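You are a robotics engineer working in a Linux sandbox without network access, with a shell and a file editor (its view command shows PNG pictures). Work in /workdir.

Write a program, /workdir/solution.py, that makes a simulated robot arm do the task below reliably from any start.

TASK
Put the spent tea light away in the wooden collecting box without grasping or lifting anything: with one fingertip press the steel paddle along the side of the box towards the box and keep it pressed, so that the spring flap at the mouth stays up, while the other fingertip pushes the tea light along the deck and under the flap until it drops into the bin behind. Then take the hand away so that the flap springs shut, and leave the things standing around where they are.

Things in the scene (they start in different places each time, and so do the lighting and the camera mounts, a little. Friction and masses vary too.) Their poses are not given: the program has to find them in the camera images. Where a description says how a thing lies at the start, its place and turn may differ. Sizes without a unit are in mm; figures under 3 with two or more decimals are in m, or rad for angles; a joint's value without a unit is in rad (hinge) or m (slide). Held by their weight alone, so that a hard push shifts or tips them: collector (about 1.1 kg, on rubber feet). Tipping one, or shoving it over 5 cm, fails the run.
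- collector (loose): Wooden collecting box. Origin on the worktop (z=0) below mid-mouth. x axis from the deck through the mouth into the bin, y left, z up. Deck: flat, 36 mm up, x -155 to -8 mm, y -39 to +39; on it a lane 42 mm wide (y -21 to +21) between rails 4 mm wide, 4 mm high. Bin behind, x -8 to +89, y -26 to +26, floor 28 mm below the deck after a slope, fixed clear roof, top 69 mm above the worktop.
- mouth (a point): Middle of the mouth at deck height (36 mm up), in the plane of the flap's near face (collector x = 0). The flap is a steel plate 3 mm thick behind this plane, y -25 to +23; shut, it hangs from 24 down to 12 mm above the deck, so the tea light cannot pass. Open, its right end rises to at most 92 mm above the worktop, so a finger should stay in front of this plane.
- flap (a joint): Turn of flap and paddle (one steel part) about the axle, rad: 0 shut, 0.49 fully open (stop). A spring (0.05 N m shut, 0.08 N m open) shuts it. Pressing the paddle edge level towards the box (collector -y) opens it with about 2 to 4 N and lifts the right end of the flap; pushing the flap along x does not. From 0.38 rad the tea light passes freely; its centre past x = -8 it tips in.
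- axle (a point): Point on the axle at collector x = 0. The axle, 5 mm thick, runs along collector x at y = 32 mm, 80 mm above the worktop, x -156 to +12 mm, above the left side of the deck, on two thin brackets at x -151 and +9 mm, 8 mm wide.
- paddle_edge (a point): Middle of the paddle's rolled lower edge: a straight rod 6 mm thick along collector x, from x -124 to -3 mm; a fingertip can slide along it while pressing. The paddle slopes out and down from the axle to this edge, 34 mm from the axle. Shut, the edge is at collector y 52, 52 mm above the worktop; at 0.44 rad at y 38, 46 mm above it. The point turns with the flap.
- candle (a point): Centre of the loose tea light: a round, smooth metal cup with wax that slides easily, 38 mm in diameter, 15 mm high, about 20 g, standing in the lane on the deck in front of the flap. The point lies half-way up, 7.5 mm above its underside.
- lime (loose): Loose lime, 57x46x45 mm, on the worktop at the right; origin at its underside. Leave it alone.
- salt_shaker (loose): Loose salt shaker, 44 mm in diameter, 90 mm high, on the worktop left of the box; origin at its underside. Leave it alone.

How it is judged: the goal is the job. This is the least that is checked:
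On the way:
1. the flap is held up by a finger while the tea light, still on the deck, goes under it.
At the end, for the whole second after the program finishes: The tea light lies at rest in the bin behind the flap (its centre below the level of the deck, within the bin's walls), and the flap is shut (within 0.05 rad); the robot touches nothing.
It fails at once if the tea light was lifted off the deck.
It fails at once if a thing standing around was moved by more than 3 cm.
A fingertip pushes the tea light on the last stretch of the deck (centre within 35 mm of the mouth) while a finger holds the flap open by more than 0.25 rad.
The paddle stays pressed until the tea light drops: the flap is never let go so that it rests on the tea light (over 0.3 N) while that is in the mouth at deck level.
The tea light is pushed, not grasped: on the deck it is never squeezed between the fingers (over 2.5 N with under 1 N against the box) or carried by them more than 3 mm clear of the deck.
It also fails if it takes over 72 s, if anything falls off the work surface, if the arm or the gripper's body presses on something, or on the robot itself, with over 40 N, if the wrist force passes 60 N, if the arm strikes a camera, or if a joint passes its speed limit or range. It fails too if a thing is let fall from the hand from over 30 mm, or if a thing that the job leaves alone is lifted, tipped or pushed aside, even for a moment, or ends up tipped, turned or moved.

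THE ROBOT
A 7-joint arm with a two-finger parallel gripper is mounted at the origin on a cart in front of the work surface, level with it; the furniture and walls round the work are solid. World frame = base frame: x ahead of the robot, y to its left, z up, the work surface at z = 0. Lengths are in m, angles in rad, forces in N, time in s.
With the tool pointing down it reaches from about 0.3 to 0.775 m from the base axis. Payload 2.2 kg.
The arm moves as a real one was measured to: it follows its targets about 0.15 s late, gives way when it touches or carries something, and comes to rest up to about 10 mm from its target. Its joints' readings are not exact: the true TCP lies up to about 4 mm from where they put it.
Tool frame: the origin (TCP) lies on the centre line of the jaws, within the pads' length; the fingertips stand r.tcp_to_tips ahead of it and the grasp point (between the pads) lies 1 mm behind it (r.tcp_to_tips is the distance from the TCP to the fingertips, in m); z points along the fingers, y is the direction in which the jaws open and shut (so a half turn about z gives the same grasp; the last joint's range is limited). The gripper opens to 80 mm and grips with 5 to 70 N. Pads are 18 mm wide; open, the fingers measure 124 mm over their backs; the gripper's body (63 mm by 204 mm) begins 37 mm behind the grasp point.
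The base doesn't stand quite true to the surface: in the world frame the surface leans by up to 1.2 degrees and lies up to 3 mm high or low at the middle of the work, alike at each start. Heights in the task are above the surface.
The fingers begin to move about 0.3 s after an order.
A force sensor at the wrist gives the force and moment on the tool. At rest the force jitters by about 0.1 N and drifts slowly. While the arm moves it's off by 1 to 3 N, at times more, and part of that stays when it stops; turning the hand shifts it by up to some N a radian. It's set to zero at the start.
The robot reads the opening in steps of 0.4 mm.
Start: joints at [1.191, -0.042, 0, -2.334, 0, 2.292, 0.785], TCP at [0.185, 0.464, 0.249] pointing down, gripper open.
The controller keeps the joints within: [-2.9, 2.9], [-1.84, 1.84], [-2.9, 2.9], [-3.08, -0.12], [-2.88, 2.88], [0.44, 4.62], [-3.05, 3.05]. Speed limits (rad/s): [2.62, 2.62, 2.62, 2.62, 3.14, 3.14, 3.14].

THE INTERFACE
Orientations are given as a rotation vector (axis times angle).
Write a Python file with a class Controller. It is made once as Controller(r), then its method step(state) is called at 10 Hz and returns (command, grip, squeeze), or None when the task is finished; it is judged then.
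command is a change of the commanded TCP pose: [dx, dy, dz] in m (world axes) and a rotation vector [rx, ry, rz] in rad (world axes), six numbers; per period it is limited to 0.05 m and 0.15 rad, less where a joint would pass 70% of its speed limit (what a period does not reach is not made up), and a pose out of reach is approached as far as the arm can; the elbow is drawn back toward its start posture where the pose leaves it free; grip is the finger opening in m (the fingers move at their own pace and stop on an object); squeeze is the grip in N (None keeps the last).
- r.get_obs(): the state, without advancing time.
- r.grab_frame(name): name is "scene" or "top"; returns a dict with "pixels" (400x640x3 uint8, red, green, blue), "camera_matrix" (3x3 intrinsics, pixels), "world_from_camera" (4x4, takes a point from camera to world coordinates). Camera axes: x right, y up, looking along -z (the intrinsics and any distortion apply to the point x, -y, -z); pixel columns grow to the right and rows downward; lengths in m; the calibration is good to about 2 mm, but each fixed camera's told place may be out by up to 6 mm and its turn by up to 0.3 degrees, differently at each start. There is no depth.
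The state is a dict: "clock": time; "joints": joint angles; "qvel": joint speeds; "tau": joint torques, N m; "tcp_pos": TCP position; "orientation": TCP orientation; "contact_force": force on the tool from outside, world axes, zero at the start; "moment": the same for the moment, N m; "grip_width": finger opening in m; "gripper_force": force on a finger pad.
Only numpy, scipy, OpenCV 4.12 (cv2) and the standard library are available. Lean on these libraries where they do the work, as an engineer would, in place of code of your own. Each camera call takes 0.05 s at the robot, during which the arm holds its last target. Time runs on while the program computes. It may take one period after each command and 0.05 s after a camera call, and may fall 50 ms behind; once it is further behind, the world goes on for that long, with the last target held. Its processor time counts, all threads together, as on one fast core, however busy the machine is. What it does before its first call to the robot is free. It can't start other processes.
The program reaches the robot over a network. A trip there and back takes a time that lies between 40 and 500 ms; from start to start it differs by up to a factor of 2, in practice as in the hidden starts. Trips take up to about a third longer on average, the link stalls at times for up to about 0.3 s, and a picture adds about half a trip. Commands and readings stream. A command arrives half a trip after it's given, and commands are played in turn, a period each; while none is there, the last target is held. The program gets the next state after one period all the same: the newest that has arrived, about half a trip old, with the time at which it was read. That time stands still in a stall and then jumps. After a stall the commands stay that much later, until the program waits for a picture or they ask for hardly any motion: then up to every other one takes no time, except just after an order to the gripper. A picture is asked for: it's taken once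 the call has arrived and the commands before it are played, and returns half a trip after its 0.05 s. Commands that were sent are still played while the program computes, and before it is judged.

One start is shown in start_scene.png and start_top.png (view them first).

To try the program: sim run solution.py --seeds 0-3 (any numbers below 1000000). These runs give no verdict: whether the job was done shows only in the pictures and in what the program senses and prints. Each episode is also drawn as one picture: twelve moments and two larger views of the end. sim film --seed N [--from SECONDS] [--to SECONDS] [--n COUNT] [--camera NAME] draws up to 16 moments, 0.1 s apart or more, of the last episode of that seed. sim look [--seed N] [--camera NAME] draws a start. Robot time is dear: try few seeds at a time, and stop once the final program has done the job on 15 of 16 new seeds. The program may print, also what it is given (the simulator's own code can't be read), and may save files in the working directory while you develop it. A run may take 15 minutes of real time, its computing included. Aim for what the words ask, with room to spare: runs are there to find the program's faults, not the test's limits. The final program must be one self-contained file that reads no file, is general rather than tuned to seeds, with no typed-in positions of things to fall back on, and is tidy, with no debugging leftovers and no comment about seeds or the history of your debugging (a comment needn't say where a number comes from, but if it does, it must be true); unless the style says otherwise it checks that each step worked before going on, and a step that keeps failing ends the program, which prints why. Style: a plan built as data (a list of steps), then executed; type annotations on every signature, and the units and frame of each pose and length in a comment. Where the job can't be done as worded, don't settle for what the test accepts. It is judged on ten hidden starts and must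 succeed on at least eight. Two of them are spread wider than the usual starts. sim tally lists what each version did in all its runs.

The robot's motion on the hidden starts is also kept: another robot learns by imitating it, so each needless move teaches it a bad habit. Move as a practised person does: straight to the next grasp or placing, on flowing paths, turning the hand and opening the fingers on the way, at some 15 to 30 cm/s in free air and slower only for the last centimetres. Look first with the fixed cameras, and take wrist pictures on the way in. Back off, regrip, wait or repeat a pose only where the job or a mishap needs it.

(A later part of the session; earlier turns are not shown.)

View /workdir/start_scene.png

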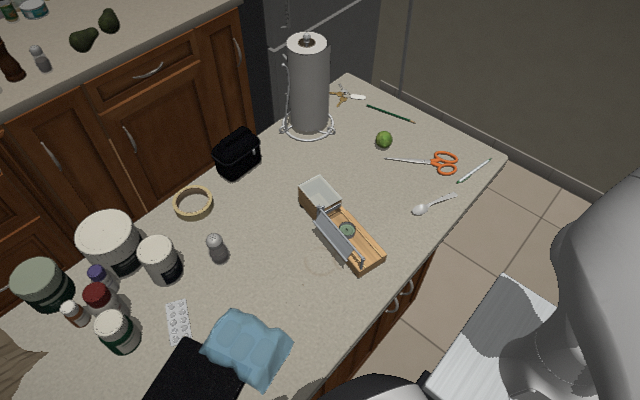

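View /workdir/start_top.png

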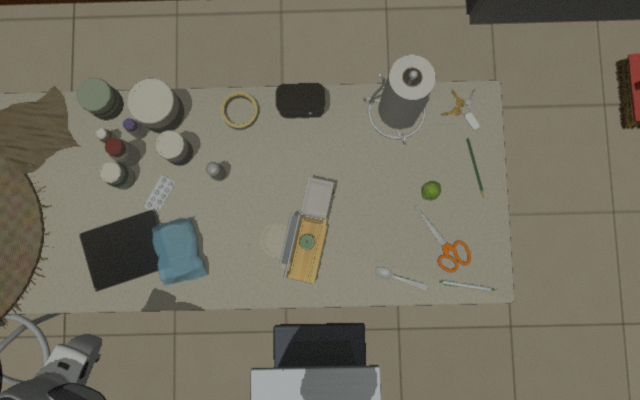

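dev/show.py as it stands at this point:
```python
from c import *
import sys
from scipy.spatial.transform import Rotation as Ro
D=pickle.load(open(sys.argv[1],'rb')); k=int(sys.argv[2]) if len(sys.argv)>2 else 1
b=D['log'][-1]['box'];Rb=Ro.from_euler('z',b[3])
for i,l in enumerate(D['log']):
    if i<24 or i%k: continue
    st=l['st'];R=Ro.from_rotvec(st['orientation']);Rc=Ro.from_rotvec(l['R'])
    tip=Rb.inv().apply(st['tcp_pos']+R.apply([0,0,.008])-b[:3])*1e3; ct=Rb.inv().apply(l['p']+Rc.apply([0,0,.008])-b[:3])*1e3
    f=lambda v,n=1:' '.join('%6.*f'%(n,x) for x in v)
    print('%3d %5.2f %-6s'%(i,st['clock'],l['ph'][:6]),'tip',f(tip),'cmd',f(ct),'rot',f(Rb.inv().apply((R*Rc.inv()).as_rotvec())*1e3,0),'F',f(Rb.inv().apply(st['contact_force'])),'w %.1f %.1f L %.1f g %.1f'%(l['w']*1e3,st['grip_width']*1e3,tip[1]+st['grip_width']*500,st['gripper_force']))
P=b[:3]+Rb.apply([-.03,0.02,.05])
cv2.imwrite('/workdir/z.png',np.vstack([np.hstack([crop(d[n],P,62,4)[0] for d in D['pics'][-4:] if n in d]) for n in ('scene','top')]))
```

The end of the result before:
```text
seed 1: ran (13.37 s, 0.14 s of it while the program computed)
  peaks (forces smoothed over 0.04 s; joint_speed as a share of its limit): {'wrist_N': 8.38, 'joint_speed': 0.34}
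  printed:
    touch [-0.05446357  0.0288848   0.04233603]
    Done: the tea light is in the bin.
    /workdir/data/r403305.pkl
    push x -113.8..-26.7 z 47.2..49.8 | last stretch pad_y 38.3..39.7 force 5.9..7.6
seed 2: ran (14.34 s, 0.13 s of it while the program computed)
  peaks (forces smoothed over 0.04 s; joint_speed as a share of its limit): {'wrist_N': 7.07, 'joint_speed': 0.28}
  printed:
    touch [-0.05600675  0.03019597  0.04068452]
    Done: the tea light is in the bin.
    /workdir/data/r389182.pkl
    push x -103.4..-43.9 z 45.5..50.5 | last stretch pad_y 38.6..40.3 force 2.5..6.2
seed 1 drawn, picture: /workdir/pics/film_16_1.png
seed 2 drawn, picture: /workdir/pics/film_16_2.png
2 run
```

```bash
cd /workdir/dev; python3 show.py ../data/r403305.pkl | head -75;  python3 show.py ../data/r389182.pkl | head -75
```

View /workdir/z.png

```text
 24  3.22 fly to tip -127.2   86.6  186.2 cmd -112.6   34.5   82.7 rot      3      6     26 F   -0.1   -0.5   -0.5 w 66.0 66.2 L 119.7 g 0.0
 25  3.32 fly to tip -126.7   67.7  169.2 cmd -112.6   34.2   75.0 rot      6      5      1 F   -1.8   -0.5   -0.7 w 66.0 66.2 L 100.8 g 0.0
 26  3.42 fly to tip -125.9   53.3  147.0 cmd -112.6   34.2   72.0 rot     13      4    -11 F    0.6   -0.8    0.6 w 66.0 66.2 L 86.4 g 0.0
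 27  3.52 fly to tip -124.7   45.0  125.1 cmd -112.6   34.2   71.6 rot     15      6    -14 F   -4.0    1.0   -0.9 w 66.0 66.2 L 78.1 g 0.0
 28  3.62 fly to tip -123.5   39.4  104.5 cmd -112.6   34.2   71.6 rot     12     11    -15 F   -1.2   -1.2   -2.4 w 66.0 66.2 L 72.4 g 0.0
 29  3.72 go dow tip -121.7   38.0   89.3 cmd -112.5   34.0   71.4 rot      7     15    -12 F   -1.1   -0.3   -0.9 w 66.0 66.2 L 71.0 g 0.0
 30  4.62 go dow tip -116.1   36.6   71.2 cmd -111.9   32.5   70.0 rot      2     18     -7 F   -1.2    0.0   -0.3 w 66.0 66.2 L 69.7 g 0.0
 31  4.73 go dow tip -116.1   36.6   71.2 cmd -111.0   30.0   67.1 rot      2     18     -7 F   -1.4    0.0   -0.2 w 66.0 66.2 L 69.7 g 0.0
 32  4.83 go dow tip -116.1   36.6   71.2 cmd -110.1   27.7   63.5 rot      2     18     -7 F   -1.4    0.2   -0.1 w 66.0 66.2 L 69.7 g 0.0
 33  4.92 go dow tip -116.1   36.6   71.2 cmd -109.5   26.0   59.6 rot      2     18     -7 F   -1.4    0.3   -0.3 w 66.0 66.2 L 69.7 g 0.0
 34  5.03 go dow tip -115.9   36.6   71.1 cmd -109.0   24.7   55.6 rot      3     17     -8 F   -1.4    0.2   -0.1 w 66.0 66.2 L 69.7 g 0.0
 35  5.12 go dow tip -115.8   35.8   71.0 cmd -108.8   23.4   51.3 rot      4     16     -9 F   -1.2    0.2    0.1 w 28.0 66.2 L 68.9 g 0.0
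 36  5.22 go dow tip -115.8   33.5   70.6 cmd -108.6   22.5   47.4 rot      4     14     -8 F   -1.1    0.6    0.3 w 28.0 66.2 L 66.6 g 0.0
 37  5.33 go dow tip -115.7   30.8   68.4 cmd -108.6   21.8   45.2 rot      5     13     -8 F   -1.8    0.1    0.1 w 28.0 66.2 L 63.8 g 0.0
 38  5.42 go dow tip -115.5   29.1   65.2 cmd -108.6   21.2   44.9 rot      5     13     -8 F   -1.4   -0.3   -0.6 w 28.0 66.2 L 62.2 g 0.0
 39  5.53 go dow tip -115.2   28.0   60.7 cmd -108.6   20.6   44.9 rot      4     14     -7 F   -0.8   -0.2    0.5 w 28.0 66.2 L 61.0 g 0.0
 40  5.62 go dow tip -114.8   26.9   56.0 cmd -108.6   20.0   44.9 rot      3     15     -6 F   -1.5    0.6   -0.1 w 28.0 66.2 L 60.0 g 0.0
 41  5.73 go dow tip -114.5   25.8   51.4 cmd -108.6   19.6   44.9 rot      3     16     -6 F   -1.3    0.8   -0.3 w 28.0 62.7 L 57.2 g 0.0
 42  5.83 go dow tip -114.3   25.9   48.8 cmd -108.6   19.6   44.9 rot      4     18     -5 F   -1.8    1.8   -0.1 w 28.0 54.4 L 53.1 g 1.0
 43  5.92 go dow tip -114.2   27.1   47.4 cmd -108.5   19.6   44.9 rot      6     20     -3 F   -1.7    3.2   -1.5 w 28.0 44.6 L 49.4 g 1.3
 44  6.03 push t tip -113.8   27.7   47.2 cmd -108.2   19.6   44.9 rot      9     19     -4 F   -1.9    2.6    0.2 w 28.0 33.6 L 44.5 g 1.3
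 45  6.12 push t tip -113.5   27.1   47.3 cmd -106.6   19.4   44.9 rot     10     18     -6 F   -1.5    2.8    0.4 w 28.0 28.7 L 41.4 g 1.2
 46  6.22 push t tip -113.4   26.4   47.4 cmd -103.2   19.3   44.7 rot     11     17     -9 F   -1.9    2.8    1.0 w 28.0 28.0 L 40.4 g 1.3
 47  6.32 push t tip -113.3   26.2   47.3 cmd  -98.4   19.1   44.5 rot     13     16    -10 F   -2.4    2.5    0.7 w 28.0 28.0 L 40.2 g 1.3
 48  6.42 push t tip -113.3   26.4   47.2 cmd  -93.4   19.0   44.3 rot     15     15    -11 F   -2.7    2.4    1.8 w 28.0 28.0 L 40.3 g 1.4
 49  6.53 push t tip -112.9   26.3   47.2 cmd  -88.5   18.9   44.1 rot     16     15    -10 F   -2.8    2.6    1.1 w 28.0 28.0 L 40.3 g 1.4
 50  6.61 push t tip -111.8   26.2   47.6 cmd  -83.5   18.8   43.9 rot     16     13     -7 F   -2.8    2.6    1.0 w 28.0 28.0 L 40.1 g 1.4
 51  6.73 push t tip -107.4   25.6   49.3 cmd  -78.6   18.7   43.4 rot     14      6     -0 F   -3.2    1.8    0.9 w 28.0 28.0 L 39.6 g 1.3
 52  6.82 push t tip -104.0   25.7   49.8 cmd  -73.6   18.6   42.9 rot     13      3      4 F   -2.7    2.9   -0.7 w 28.0 28.0 L 39.6 g 1.3
 53  6.92 push t tip  -99.2   25.7   49.7 cmd  -68.7   18.5   42.4 rot     10     -0      7 F   -3.5    3.6    0.1 w 28.0 28.0 L 39.7 g 1.4
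 54  7.03 push t tip  -93.1   25.4   49.3 cmd  -63.7   18.4   41.9 rot      7     -3      8 F   -2.4    2.7    0.8 w 28.0 28.0 L 39.4 g 1.5
 55  7.13 push t tip  -87.8   24.7   49.0 cmd  -58.8   18.5   41.5 rot      4     -7      8 F   -3.5    3.5    2.9 w 28.0 28.0 L 38.7 g 2.1
 56  7.21 push t tip  -83.9   24.2   49.0 cmd  -53.9   18.7   41.1 rot      2     -9      8 F   -4.0    3.0    2.0 w 28.0 28.0 L 38.1 g 2.5
 57  7.33 push t tip  -78.3   24.2   49.1 cmd  -48.9   18.9   40.7 rot     -0    -13      9 F   -4.5    2.6    3.6 w 28.0 28.0 L 38.2 g 2.8
 58  7.42 push t tip  -73.4   24.2   49.1 cmd  -44.0   19.3   40.2 rot     -1    -16      9 F   -4.7    3.1    4.5 w 28.0 28.0 L 38.2 g 3.3
 59  7.53 push t tip  -68.2   24.2   49.2 cmd  -39.0   19.7   39.8 rot     -2    -16      9 F   -4.8    2.9    4.3 w 28.0 28.0 L 38.2 g 3.3
 60  7.63 push t tip  -63.3   24.2   49.2 cmd  -34.1   20.2   39.3 rot     -1    -17      9 F   -5.1    3.2    5.3 w 28.0 28.0 L 38.2 g 3.5
 61  7.72 push t tip  -58.8   24.3   49.3 cmd  -29.3   20.7   38.9 rot     -1    -17      9 F   -4.6    2.5    5.8 w 28.0 28.0 L 38.3 g 3.6
 62  7.83 push t tip  -53.8   24.3   49.3 cmd  -25.9   21.2   38.4 rot     -1    -18      9 F   -5.1    3.7    7.3 w 28.0 28.0 L 38.3 g 3.7
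 63  7.93 push t tip  -48.7   24.4   49.4 cmd  -24.4   21.7   37.9 rot     -2    -18      9 F   -5.1    2.0    7.4 w 28.0 28.0 L 38.4 g 3.8
 64  8.03 push t tip  -43.8   24.5   49.4 cmd  -24.2   22.2   37.5 rot     -2    -19      8 F   -5.2    2.8    6.9 w 28.0 28.0 L 38.5 g 3.7
 65  8.13 push t tip  -39.0   24.8   49.4 cmd  -24.2   22.7   37.0 rot     -2    -19      8 F   -4.6    2.5    6.9 w 28.0 28.0 L 38.8 g 3.7
 66  8.22 push t tip  -34.8   25.7   48.8 cmd  -24.2   23.0   36.9 rot     -1    -19      8 F   -4.2    3.2    5.2 w 28.0 28.0 L 39.7 g 3.0
 67  8.33 touch  tip  -30.5   27.2   46.5 cmd  -24.5   23.7   40.2 rot     -1    -18      8 F   -2.1    2.5    1.3 w 56.0 28.0 L 41.2 g 1.2
 68  8.43 touch  tip  -28.4   27.4   43.1 cmd  -26.0   25.0   42.7 rot     -1    -14      8 F   -1.2    2.7    1.0 w 56.0 28.0 L 41.4 g 1.2
 69  8.53 touch  tip  -27.5   27.3   40.9 cmd  -29.1   24.8   45.0 rot     -1    -11      7 F   -1.8    2.8    0.8 w 56.0 28.0 L 41.3 g 1.3
 70  8.63 touch  tip  -27.2   27.5   40.0 cmd  -33.4   25.0   46.9 rot     -1    -10      7 F   -2.2    2.5    1.6 w 56.0 28.0 L 41.5 g 1.4
 71  8.72 touch  tip  -27.2   27.5   40.0 cmd  -38.1   25.2   48.2 rot     -1    -10      7 F   -2.4    2.5    1.3 w 56.0 28.0 L 41.5 g 1.4
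 72  8.81 touch  tip  -27.1   27.6   40.0 cmd  -42.8   25.4   48.7 rot     -1    -10      6 F   -2.1    2.3    1.1 w 56.0 28.0 L 41.6 g 1.3
 73  8.93 touch  tip  -26.9   28.3   40.1 cmd  -47.5   25.5   48.6 rot     -2     -9      6 F   -2.1    2.8    1.2 w 56.0 30.6 L 43.6 g 1.3
 74  9.03 touch  tip  -26.7   28.0   40.6 cmd  -52.0   25.6   47.8 rot     -2    -10      6 F   -1.0    1.8    0.5 w 56.0 38.9 L 47.5 g 0.9
 75  9.12 touch  tip  -27.9   27.0   41.3 cmd  -55.1   25.6   46.9 rot     -2    -10      5 F   -0.3    1.6    0.6 w 56.0 48.0 L 51.0 g 0.8
 76  9.22 touch  tip  -32.2   26.4   42.0 cmd  -56.4   25.6   46.4 rot     -1     -7      2 F    0.6    1.5    0.3 w 56.0 55.2 L 54.0 g 0.9
 77  9.33 touch  tip  -38.0   27.0   42.5 cmd  -56.6   25.6   46.4 rot      2     -2      1 F   -0.6    1.6    0.3 w 56.0 55.9 L 54.9 g 0.8
 78  9.42 touch  tip  -42.5   27.6   42.8 cmd  -56.6   25.6   46.4 rot      4      2     -0 F   -0.7    2.3   -0.2 w 56.0 55.9 L 55.6 g 0.8
 79  9.53 touch  tip  -48.3   28.2   42.7 cmd  -56.6   25.6   46.4 rot      7      7     -2 F   -1.1    2.0   -0.0 w 56.0 55.9 L 56.2 g 0.8
 80  9.62 touch  tip  -51.7   28.5   42.4 cmd  -56.6   25.6   46.4 rot      8     11     -3 F   -1.2    1.9    0.5 w 56.0 55.9 L 56.5 g 0.8
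 81  9.73 touch  tip  -54.2   28.7   42.2 cmd  -56.6   25.6   46.4 rot     10     14     -4 F   -0.5    1.6    0.2 w 56.0 55.9 L 56.6 g 0.8
 82  9.83 touch  tip  -54.5   28.8   42.3 cmd  -56.6   25.6   46.4 rot     10     14     -3 F   -0.5    1.7    0.2 w 56.0 55.9 L 56.8 g 0.8
 83  9.93 touch  tip  -54.5   28.9   42.3 cmd  -56.6   25.6   46.4 rot     11     14     -2 F   -0.3    1.9    0.2 w 56.0 55.9 L 56.8 g 0.8
 84 10.03 take t tip  -54.5   28.9   42.3 cmd  -56.5   25.6   46.7 rot     11     13     -0 F   -0.5    1.7    0.1 w 54.0 55.9 L 56.9 g 0.8
 85 10.12 take t tip  -54.4   28.9   42.3 cmd  -55.8   25.5   48.7 rot     11     13      0 F   -0.6    1.6   -0.1 w 54.0 55.9 L 56.9 g 0.8
 86 10.23 take t tip  -54.4   28.9   42.3 cmd  -54.0   25.4   53.8 rot     11     13      2 F   -0.5    1.6    0.3 w 54.0 55.9 L 56.9 g 0.8
 87 10.31 take t tip  -54.4   28.9   42.4 cmd  -51.6   25.1   62.7 rot     11     13      2 F   -0.5    1.8   -0.1 w 54.0 55.9 L 56.9 g 0.8
 88 10.43 take t tip  -54.4   28.9   42.4 cmd  -50.2   24.8   75.1 rot     12     13      4 F   -0.4    1.9    0.1 w 54.0 55.9 L 56.9 g 0.8
 89 10.53 take t tip  -54.3   29.0   42.5 cmd  -52.7   24.4   89.2 rot     12     13      5 F   -1.0    2.0   -1.1 w 54.0 55.9 L 56.9 g 1.1
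 90 10.63 take t tip  -53.8   28.9   43.4 cmd  -61.0   24.0  101.1 rot     11     11      6 F   -1.6    2.3   -1.9 w 54.0 54.8 L 56.4 g 1.2
 91 10.71 take t tip  -52.3   28.9   45.6 cmd  -73.4   23.8  108.7 rot      8      7      7 F   -2.1    2.2   -0.9 w 54.0 54.1 L 55.9 g 1.1
 92 10.82 take t tip  -48.2   28.2   52.9 cmd  -87.2   23.7  112.8 rot      3     -6      7 F   -2.5    3.2   -1.1 w 54.0 54.1 L 55.2 g 0.7
 93 10.93 take t tip  -44.1   26.6   65.6 cmd  -99.6   23.6  114.7 rot      0    -17      6 F   -0.5    0.1   -0.1 w 54.0 54.1 L 53.6 g 0.0
 94 11.03 take t tip  -43.2   25.0   80.3 cmd -108.8   23.6  115.3 rot      2    -20      5 F   -1.8   -0.3    0.6 w 54.0 54.1 L 52.0 g 0.0
 95 11.13 take t tip  -49.9   24.1   94.3 cmd -114.2   23.6  115.4 rot      5    -17      3 F   -0.3    0.4    0.5 w 54.0 54.1 L 51.1 g 0.0
 96 11.22 take t tip  -61.4   24.1  102.1 cmd -116.4   23.6  115.4 rot      7    -12     -2 F   -0.5    1.2    0.8 w 54.0 54.1 L 51.1 g 0.0
 97 11.32 take t tip  -76.7   24.4  106.4 cmd -116.6   23.6  115.4 rot      7     -7     -9 F   -1.2    1.6    0.3 w 54.0 54.1 L 51.5 g 0.0
 98 11.43 take t tip  -91.5   25.3  108.2 cmd -116.6   23.6  115.4 rot      8     -1    -15 F   -1.6    0.1   -1.3 w 54.0 54.1 L 52.3 g 0.0
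 24  3.17 fly to tip -152.1   50.8  181.0 cmd -105.5   31.7   80.7 rot     -8      3     81 F    0.7   -0.8    1.0 w 66.0 66.2 L 83.8 g 0.0
 25  3.28 fly to tip -135.6   38.8  160.4 cmd -105.4   31.6   73.1 rot     -9      7     19 F    0.2   -0.9   -0.7 w 66.0 66.2 L 71.8 g 0.0
 26  3.38 fly to tip -125.1   30.9  138.6 cmd -105.3   31.5   70.2 rot    -12     11     -1 F   -0.7   -1.5    1.1 w 66.0 66.2 L 64.0 g 0.0
 27  3.48 fly to tip -118.8   26.9  115.4 cmd -105.3   31.5   69.9 rot    -17     13     -7 F   -0.8   -0.5   -0.2 w 66.0 66.2 L 59.9 g 0.0
 28  3.58 fly to tip -116.0   26.5   96.2 cmd -105.3   31.5   69.9 rot    -21     15     -8 F    0.4   -0.0   -0.1 w 66.0 66.2 L 59.5 g 0.0
 29  3.67 go dow tip -114.4   27.6   80.6 cmd -105.1   31.4   69.7 rot    -24     16     -6 F   -0.8   -2.1   -0.2 w 66.0 66.2 L 60.7 g 0.0
 30  4.53 go dow tip -110.1   30.2   69.8 cmd -103.5   30.7   68.1 rot    -14     16     -9 F   -0.5   -0.4    0.1 w 66.0 66.2 L 63.3 g 0.0
 31  4.63 go dow tip -110.0   30.2   69.8 cmd -101.0   29.4   64.7 rot    -14     16     -9 F   -0.4   -0.5   -0.1 w 66.0 66.2 L 63.3 g 0.0
 32  4.73 go dow tip -110.0   30.2   69.8 cmd  -99.0   28.5   60.6 rot    -14     16     -9 F   -0.4   -0.4    0.4 w 66.0 66.2 L 63.3 g 0.0
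 33  4.83 go dow tip -110.0   30.4   69.8 cmd  -97.6   27.8   56.2 rot    -13     16     -9 F   -0.2   -0.3    0.2 w 66.0 66.2 L 63.4 g 0.0
 34  4.92 go dow tip -109.9   30.3   69.7 cmd  -96.8   26.8   51.6 rot    -12     16    -10 F   -0.7   -0.7    0.0 w 28.0 66.2 L 63.4 g 0.0
 35  5.03 go dow tip -109.1   29.4   69.5 cmd  -96.5   26.0   47.2 rot     -9     16    -13 F   -1.4   -0.4   -0.5 w 28.0 66.2 L 62.5 g 0.0
 36  5.13 go dow tip -107.7   27.7   68.2 cmd  -96.4   25.4   44.9 rot     -7     16    -14 F   -0.8   -1.1   -0.1 w 28.0 66.2 L 60.7 g 0.0
 37  5.22 go dow tip -106.4   26.2   65.5 cmd  -96.4   24.8   44.5 rot     -7     16    -15 F   -0.6   -0.8   -0.7 w 28.0 66.2 L 59.3 g 0.0
 38  5.34 go dow tip -105.0   25.0   59.4 cmd  -96.4   24.2   44.5 rot     -8     17    -15 F   -0.8   -0.5   -0.1 w 28.0 66.2 L 58.0 g 0.0
 39  5.42 go dow tip -104.5   24.5   55.4 cmd  -96.4   23.7   44.5 rot     -9     17    -15 F   -1.6   -0.1   -0.0 w 28.0 66.2 L 57.5 g 0.0
 40  5.53 go dow tip -103.9   24.0   49.9 cmd  -96.4   23.4   44.5 rot     -9     18    -15 F   -1.6    0.5    0.5 w 28.0 62.0 L 55.0 g 0.7
 41  5.62 go dow tip -103.6   25.2   47.8 cmd  -96.4   23.4   44.5 rot     -8     17    -14 F   -1.0    1.6   -0.3 w 28.0 53.7 L 52.0 g 1.1
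 42  5.73 go dow tip -103.5   26.9   47.0 cmd  -96.4   23.4   44.5 rot     -5     17    -13 F   -0.3    2.3   -1.1 w 28.0 42.7 L 48.2 g 1.4
 43  5.83 push t tip -103.4   27.3   47.0 cmd  -96.1   23.4   44.5 rot     -2     18    -13 F   -0.5    2.5   -1.0 w 28.0 33.6 L 44.1 g 1.4
 44  5.92 push t tip -103.2   26.8   46.9 cmd  -94.4   23.3   44.5 rot     -2     18    -13 F   -1.6    1.7   -0.5 w 28.0 28.7 L 41.2 g 1.4
 45  6.04 push t tip -103.0   26.3   46.7 cmd  -90.9   23.1   44.4 rot     -1     19    -11 F   -1.6    2.4   -0.4 w 28.0 28.0 L 40.3 g 1.3
 46  6.13 push t tip -103.0   26.3   46.7 cmd  -86.1   23.0   44.3 rot     -1     19     -8 F   -1.5    2.2    0.2 w 28.0 28.0 L 40.3 g 1.3
 47  6.23 push t tip -103.0   26.3   46.6 cmd  -81.2   22.9   44.2 rot     -1     19     -5 F   -1.8    2.1    0.8 w 28.0 28.0 L 40.3 g 1.4
 48  6.33 push t tip -102.7   26.3   46.6 cmd  -76.2   22.8   44.0 rot     -0     19     -2 F   -2.1    2.4    0.0 w 28.0 28.0 L 40.3 g 1.5
 49  6.43 push t tip -101.7   26.2   47.1 cmd  -71.3   22.7   43.8 rot      0     18      1 F   -1.9    2.6   -0.7 w 28.0 28.0 L 40.2 g 1.5
 50  6.53 push t tip  -98.2   25.8   48.4 cmd  -66.5   22.6   43.5 rot      1     13      2 F   -0.6    1.9    0.5 w 28.0 28.0 L 39.8 g 1.3
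 51  6.62 push t tip  -93.4   25.1   49.8 cmd  -61.6   22.5   43.0 rot      3      7      2 F   -2.1    0.2    2.0 w 28.0 28.0 L 39.1 g 1.5
 52  6.73 push t tip  -87.1   24.5   50.5 cmd  -56.7   22.4   42.4 rot      4      0      2 F   -1.4    2.5    0.4 w 28.0 28.0 L 38.5 g 1.4
 53  6.82 push t tip  -83.0   24.6   50.0 cmd  -51.9   22.6   41.8 rot      4     -3      3 F   -2.3    2.2    4.2 w 28.0 28.0 L 38.6 g 2.6
 54  6.93 push t tip  -77.0   24.8   50.3 cmd  -47.0   22.6   41.3 rot      6     -9      4 F   -2.5    1.8    2.9 w 28.0 28.0 L 38.8 g 1.9
 55  7.03 push t tip  -72.2   24.7   50.1 cmd  -42.1   22.8   40.7 rot      6    -14      4 F   -3.4    2.1    3.9 w 28.0 28.0 L 38.7 g 2.6
 56  7.12 push t tip  -67.4   24.6   50.2 cmd  -37.3   23.0   40.2 rot      7    -16      4 F   -2.6    1.7    4.1 w 28.0 28.0 L 38.6 g 2.5
 57  7.23 push t tip  -62.2   24.5   50.2 cmd  -32.4   23.3   39.6 rot      7    -17      5 F   -3.8    1.0    5.3 w 28.0 28.0 L 38.5 g 2.8
 58  7.33 push t tip  -57.8   24.6   50.2 cmd  -27.7   23.6   39.0 rot      8    -17      6 F   -4.5    0.8    5.2 w 28.0 28.0 L 38.6 g 2.9
 59  7.43 push t tip  -52.7   24.6   50.2 cmd  -24.4   23.9   38.5 rot      8    -17      6 F   -4.0    0.2    6.3 w 28.0 28.0 L 38.6 g 3.1
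 60  7.53 push t tip  -47.9   24.7   50.2 cmd  -22.9   24.3   37.9 rot      8    -17      7 F   -3.6    0.8    6.2 w 28.0 28.0 L 38.7 g 3.0
 61  7.63 push t tip  -43.0   25.0   49.6 cmd  -22.7   24.3   37.4 rot      8    -17      7 F   -2.4    1.2    3.7 w 28.0 28.0 L 39.0 g 2.0
 62  7.73 push t tip  -38.0   26.1   48.2 cmd  -22.7   24.2   37.1 rot      9    -18      7 F   -2.0    1.7    1.2 w 28.0 28.0 L 40.0 g 1.3
 63  7.83 push t tip  -33.2   26.3   45.5 cmd  -22.7   24.2   37.1 rot      8    -18      7 F   -1.9    1.1    1.2 w 28.0 28.0 L 40.3 g 1.7
 64  7.92 touch  tip  -29.7   26.6   43.1 cmd  -23.1   25.8   40.1 rot      7    -18      6 F   -1.7    1.8    1.3 w 56.0 28.0 L 40.5 g 1.3
 65  8.03 touch  tip  -27.4   26.7   41.4 cmd  -24.6   27.7   42.5 rot      6    -17      6 F   -1.3    1.6    1.3 w 56.0 28.0 L 40.7 g 1.2
 66  8.13 touch  tip  -26.5   26.9   40.6 cmd  -27.8   27.9   44.7 rot      6    -17      6 F   -2.1    1.4    2.3 w 56.0 28.0 L 40.9 g 1.7
 67  8.23 touch  tip  -26.6   26.9   40.6 cmd  -32.2   28.2   46.6 rot      6    -16      6 F   -2.0    1.6    2.1 w 56.0 28.0 L 40.9 g 1.7
 68  8.34 touch  tip  -26.5   27.2   40.7 cmd  -36.8   28.6   47.8 rot      6    -16      6 F   -1.9    1.5    0.7 w 56.0 28.0 L 41.2 g 1.2
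 69  8.43 touch  tip  -26.5   28.9   41.2 cmd  -41.6   28.8   48.4 rot      6    -16      6 F   -1.1    1.2    0.7 w 56.0 28.0 L 42.9 g 1.1
 70  8.53 touch  tip  -26.5   31.2   41.8 cmd  -46.3   29.0   48.2 rot      7    -17      6 F   -0.3    1.6    1.3 w 56.0 30.6 L 46.5 g 0.8
 71  8.64 touch  tip  -26.9   32.1   41.8 cmd  -50.7   29.2   47.4 rot      7    -17      6 F    0.0    0.1    0.6 w 56.0 40.4 L 52.3 g 0.6
 72  8.72 touch  tip  -27.9   32.5   41.9 cmd  -53.9   29.2   46.5 rot      6    -16      5 F    0.9   -0.2   -0.7 w 56.0 48.8 L 56.9 g 0.0
 73  8.83 touch  tip  -32.3   31.9   41.5 cmd  -55.2   29.2   46.1 rot      4    -11      5 F   -0.3   -1.3    0.5 w 56.0 55.2 L 59.5 g 0.2
 74  8.93 touch  tip  -37.1   31.6   41.6 cmd  -55.4   29.2   46.0 rot      2     -5      5 F   -0.8   -0.5   -0.3 w 56.0 55.9 L 59.6 g 0.0
 75  9.03 touch  tip  -43.3   31.7   41.9 cmd  -55.4   29.2   46.0 rot      1      1      6 F   -1.0   -0.6   -0.3 w 56.0 55.9 L 59.7 g 0.0
 76  9.12 touch  tip  -48.2   31.7   41.9 cmd  -55.4   29.2   46.0 rot      0      6      6 F   -0.1   -1.0   -0.1 w 56.0 55.9 L 59.7 g 0.0
 77  9.24 touch  tip  -52.8   31.3   41.5 cmd  -55.4   29.2   46.0 rot     -1     12      6 F   -0.6   -0.1   -0.5 w 56.0 55.9 L 59.3 g 0.0
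 78  9.34 touch  tip  -54.6   31.1   41.4 cmd  -55.4   29.2   46.0 rot     -3     14      6 F   -0.6   -0.3    0.2 w 56.0 55.9 L 59.0 g 0.0
 79  9.43 touch  tip  -54.8   30.9   41.5 cmd  -55.4   29.2   46.0 rot     -3     14      6 F   -0.5    0.1    0.2 w 56.0 55.9 L 58.9 g 0.0
 80  9.53 touch  tip  -54.7   30.8   41.5 cmd  -55.4   29.2   46.0 rot     -3     14      6 F   -0.4   -0.6    0.2 w 56.0 55.9 L 58.8 g 0.0
 81  9.62 touch  tip  -54.7   30.7   41.5 cmd  -55.4   29.2   45.3 rot     -3     14      6 F   -0.7   -0.9    0.3 w 56.0 55.9 L 58.7 g 0.0
 82  9.73 touch  tip  -54.7   30.7   41.5 cmd  -55.4   29.2   44.6 rot     -3     14      6 F   -0.7   -0.8   -0.1 w 56.0 55.9 L 58.7 g 0.0
 83  9.83 touch  tip  -54.7   30.7   41.5 cmd  -55.4   29.2   43.9 rot     -3     14      6 F   -0.5   -0.7    0.1 w 56.0 55.9 L 58.7 g 0.0
 84  9.93 touch  tip  -54.7   30.8   41.6 cmd  -55.4   29.2   43.2 rot     -3     14      6 F   -0.5   -0.7   -0.1 w 56.0 55.9 L 58.7 g 0.0
 85 10.03 touch  tip  -54.7   30.7   41.5 cmd  -55.4   29.2   42.5 rot     -3     14      6 F   -0.7   -0.5    0.5 w 56.0 55.9 L 58.7 g 0.0
 86 10.13 touch  tip  -55.0   30.6   41.4 cmd  -55.4   29.2   41.8 rot     -3     15      6 F   -0.5   -0.7    0.0 w 56.0 55.9 L 58.6 g 0.0
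 87 10.22 touch  tip  -55.3   30.5   41.2 cmd  -55.4   29.2   41.1 rot     -3     15      6 F   -0.4   -0.7   -0.2 w 56.0 55.9 L 58.5 g 0.0
 88 10.33 touch  tip  -55.7   30.3   40.9 cmd  -55.4   29.2   40.4 rot     -4     16      6 F   -0.5   -0.5   -0.1 w 56.0 55.9 L 58.3 g 0.0
 89 10.43 touch  tip  -55.8   30.3   40.8 cmd  -55.4   29.2   39.7 rot     -4     16      6 F   -0.4   -0.4    0.2 w 56.0 55.9 L 58.2 g 0.1
 90 10.54 touch  tip  -55.9   30.2   40.8 cmd  -55.4   29.2   39.0 rot     -4     16      6 F   -0.2   -0.4    0.2 w 56.0 55.9 L 58.2 g 0.2
 91 10.63 touch  tip  -55.9   30.2   40.8 cmd  -55.4   29.2   38.3 rot     -4     17      7 F   -0.3   -0.5    0.0 w 56.0 55.9 L 58.2 g 0.3
 92 10.74 touch  tip  -56.0   30.2   40.8 cmd  -55.4   29.2   37.6 rot     -4     17      7 F   -0.1   -0.1    0.5 w 56.0 55.9 L 58.2 g 0.3
 93 10.83 touch  tip  -56.0   30.2   40.7 cmd  -55.4   29.2   36.9 rot     -4     17      7 F    0.2   -0.2    0.8 w 56.0 55.9 L 58.2 g 0.4
 94 10.93 touch  tip  -56.0   30.2   40.7 cmd  -55.4   29.2   36.2 rot     -4     16      7 F    0.1   -0.2    1.1 w 56.0 55.9 L 58.2 g 0.6
 95 11.03 take t tip  -56.0   30.2   40.7 cmd  -55.3   29.2   36.5 rot     -4     16      7 F    0.5   -0.3    1.6 w 54.0 55.9 L 58.2 g 0.8
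 96 11.13 take t tip  -56.0   30.2   40.7 cmd  -54.6   29.1   38.7 rot     -4     15      8 F    0.4   -0.3    2.1 w 54.0 55.9 L 58.2 g 1.1
 97 11.23 take t tip  -56.0   30.2   40.6 cmd  -52.9   29.0   44.2 rot     -3     15      8 F   -0.1   -0.1    2.6 w 54.0 55.9 L 58.1 g 1.4
 98 11.32 take t tip  -56.0   30.2   40.6 cmd  -50.6   28.8   53.8 rot     -3     15      7 F    0.0   -0.3    3.2 w 54.0 55.9 L 58.1 g 1.6
Traceback (most recent call last):
  File "/workdir/dev/show.py", line 13, in <module>
    cv2.imwrite('/workdir/z.png',np.vstack([np.hstack([crop(d[n],P,62,4)[0] for d in D['pics'][-4:] if n in d]) for n in ('scene','top')]))
                                 ~~~~~~~~~^^^^^^^^^^^^^^^^^^^^^^^^^^^^^^^^^^^^^^^^^^^^^^^^^^^^^^^^^^^^^^^^^^^^^^^^^^^^^^^^^^^^^^^^^^^^^^^^
ValueError: all the input array dimensions except for the concatenation axis must match exactly, but along dimension 1, the array at index 0 has size 992 and the array at index 1 has size 1488
Traceback (most recent call last):
  File "/workdir/dev/show.py", line 13, in <module>
    cv2.imwrite('/workdir/z.png',np.vstack([np.hstack([crop(d[n],P,62,4)[0] for d in D['pics'][-4:] if n in d]) for n in ('scene','top')]))
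                                 ~~~~~~~~~^^^^^^^^^^^^^^^^^^^^^^^^^^^^^^^^^^^^^^^^^^^^^^^^^^^^^^^^^^^^^^^^^^^^^^^^^^^^^^^^^^^^^^^^^^^^^^^^
ValueError: all the input array dimensions except for the concatenation axis must match exactly, but along dimension 1, the array at index 0 has size 992 and the array at index 1 has size 1488
```

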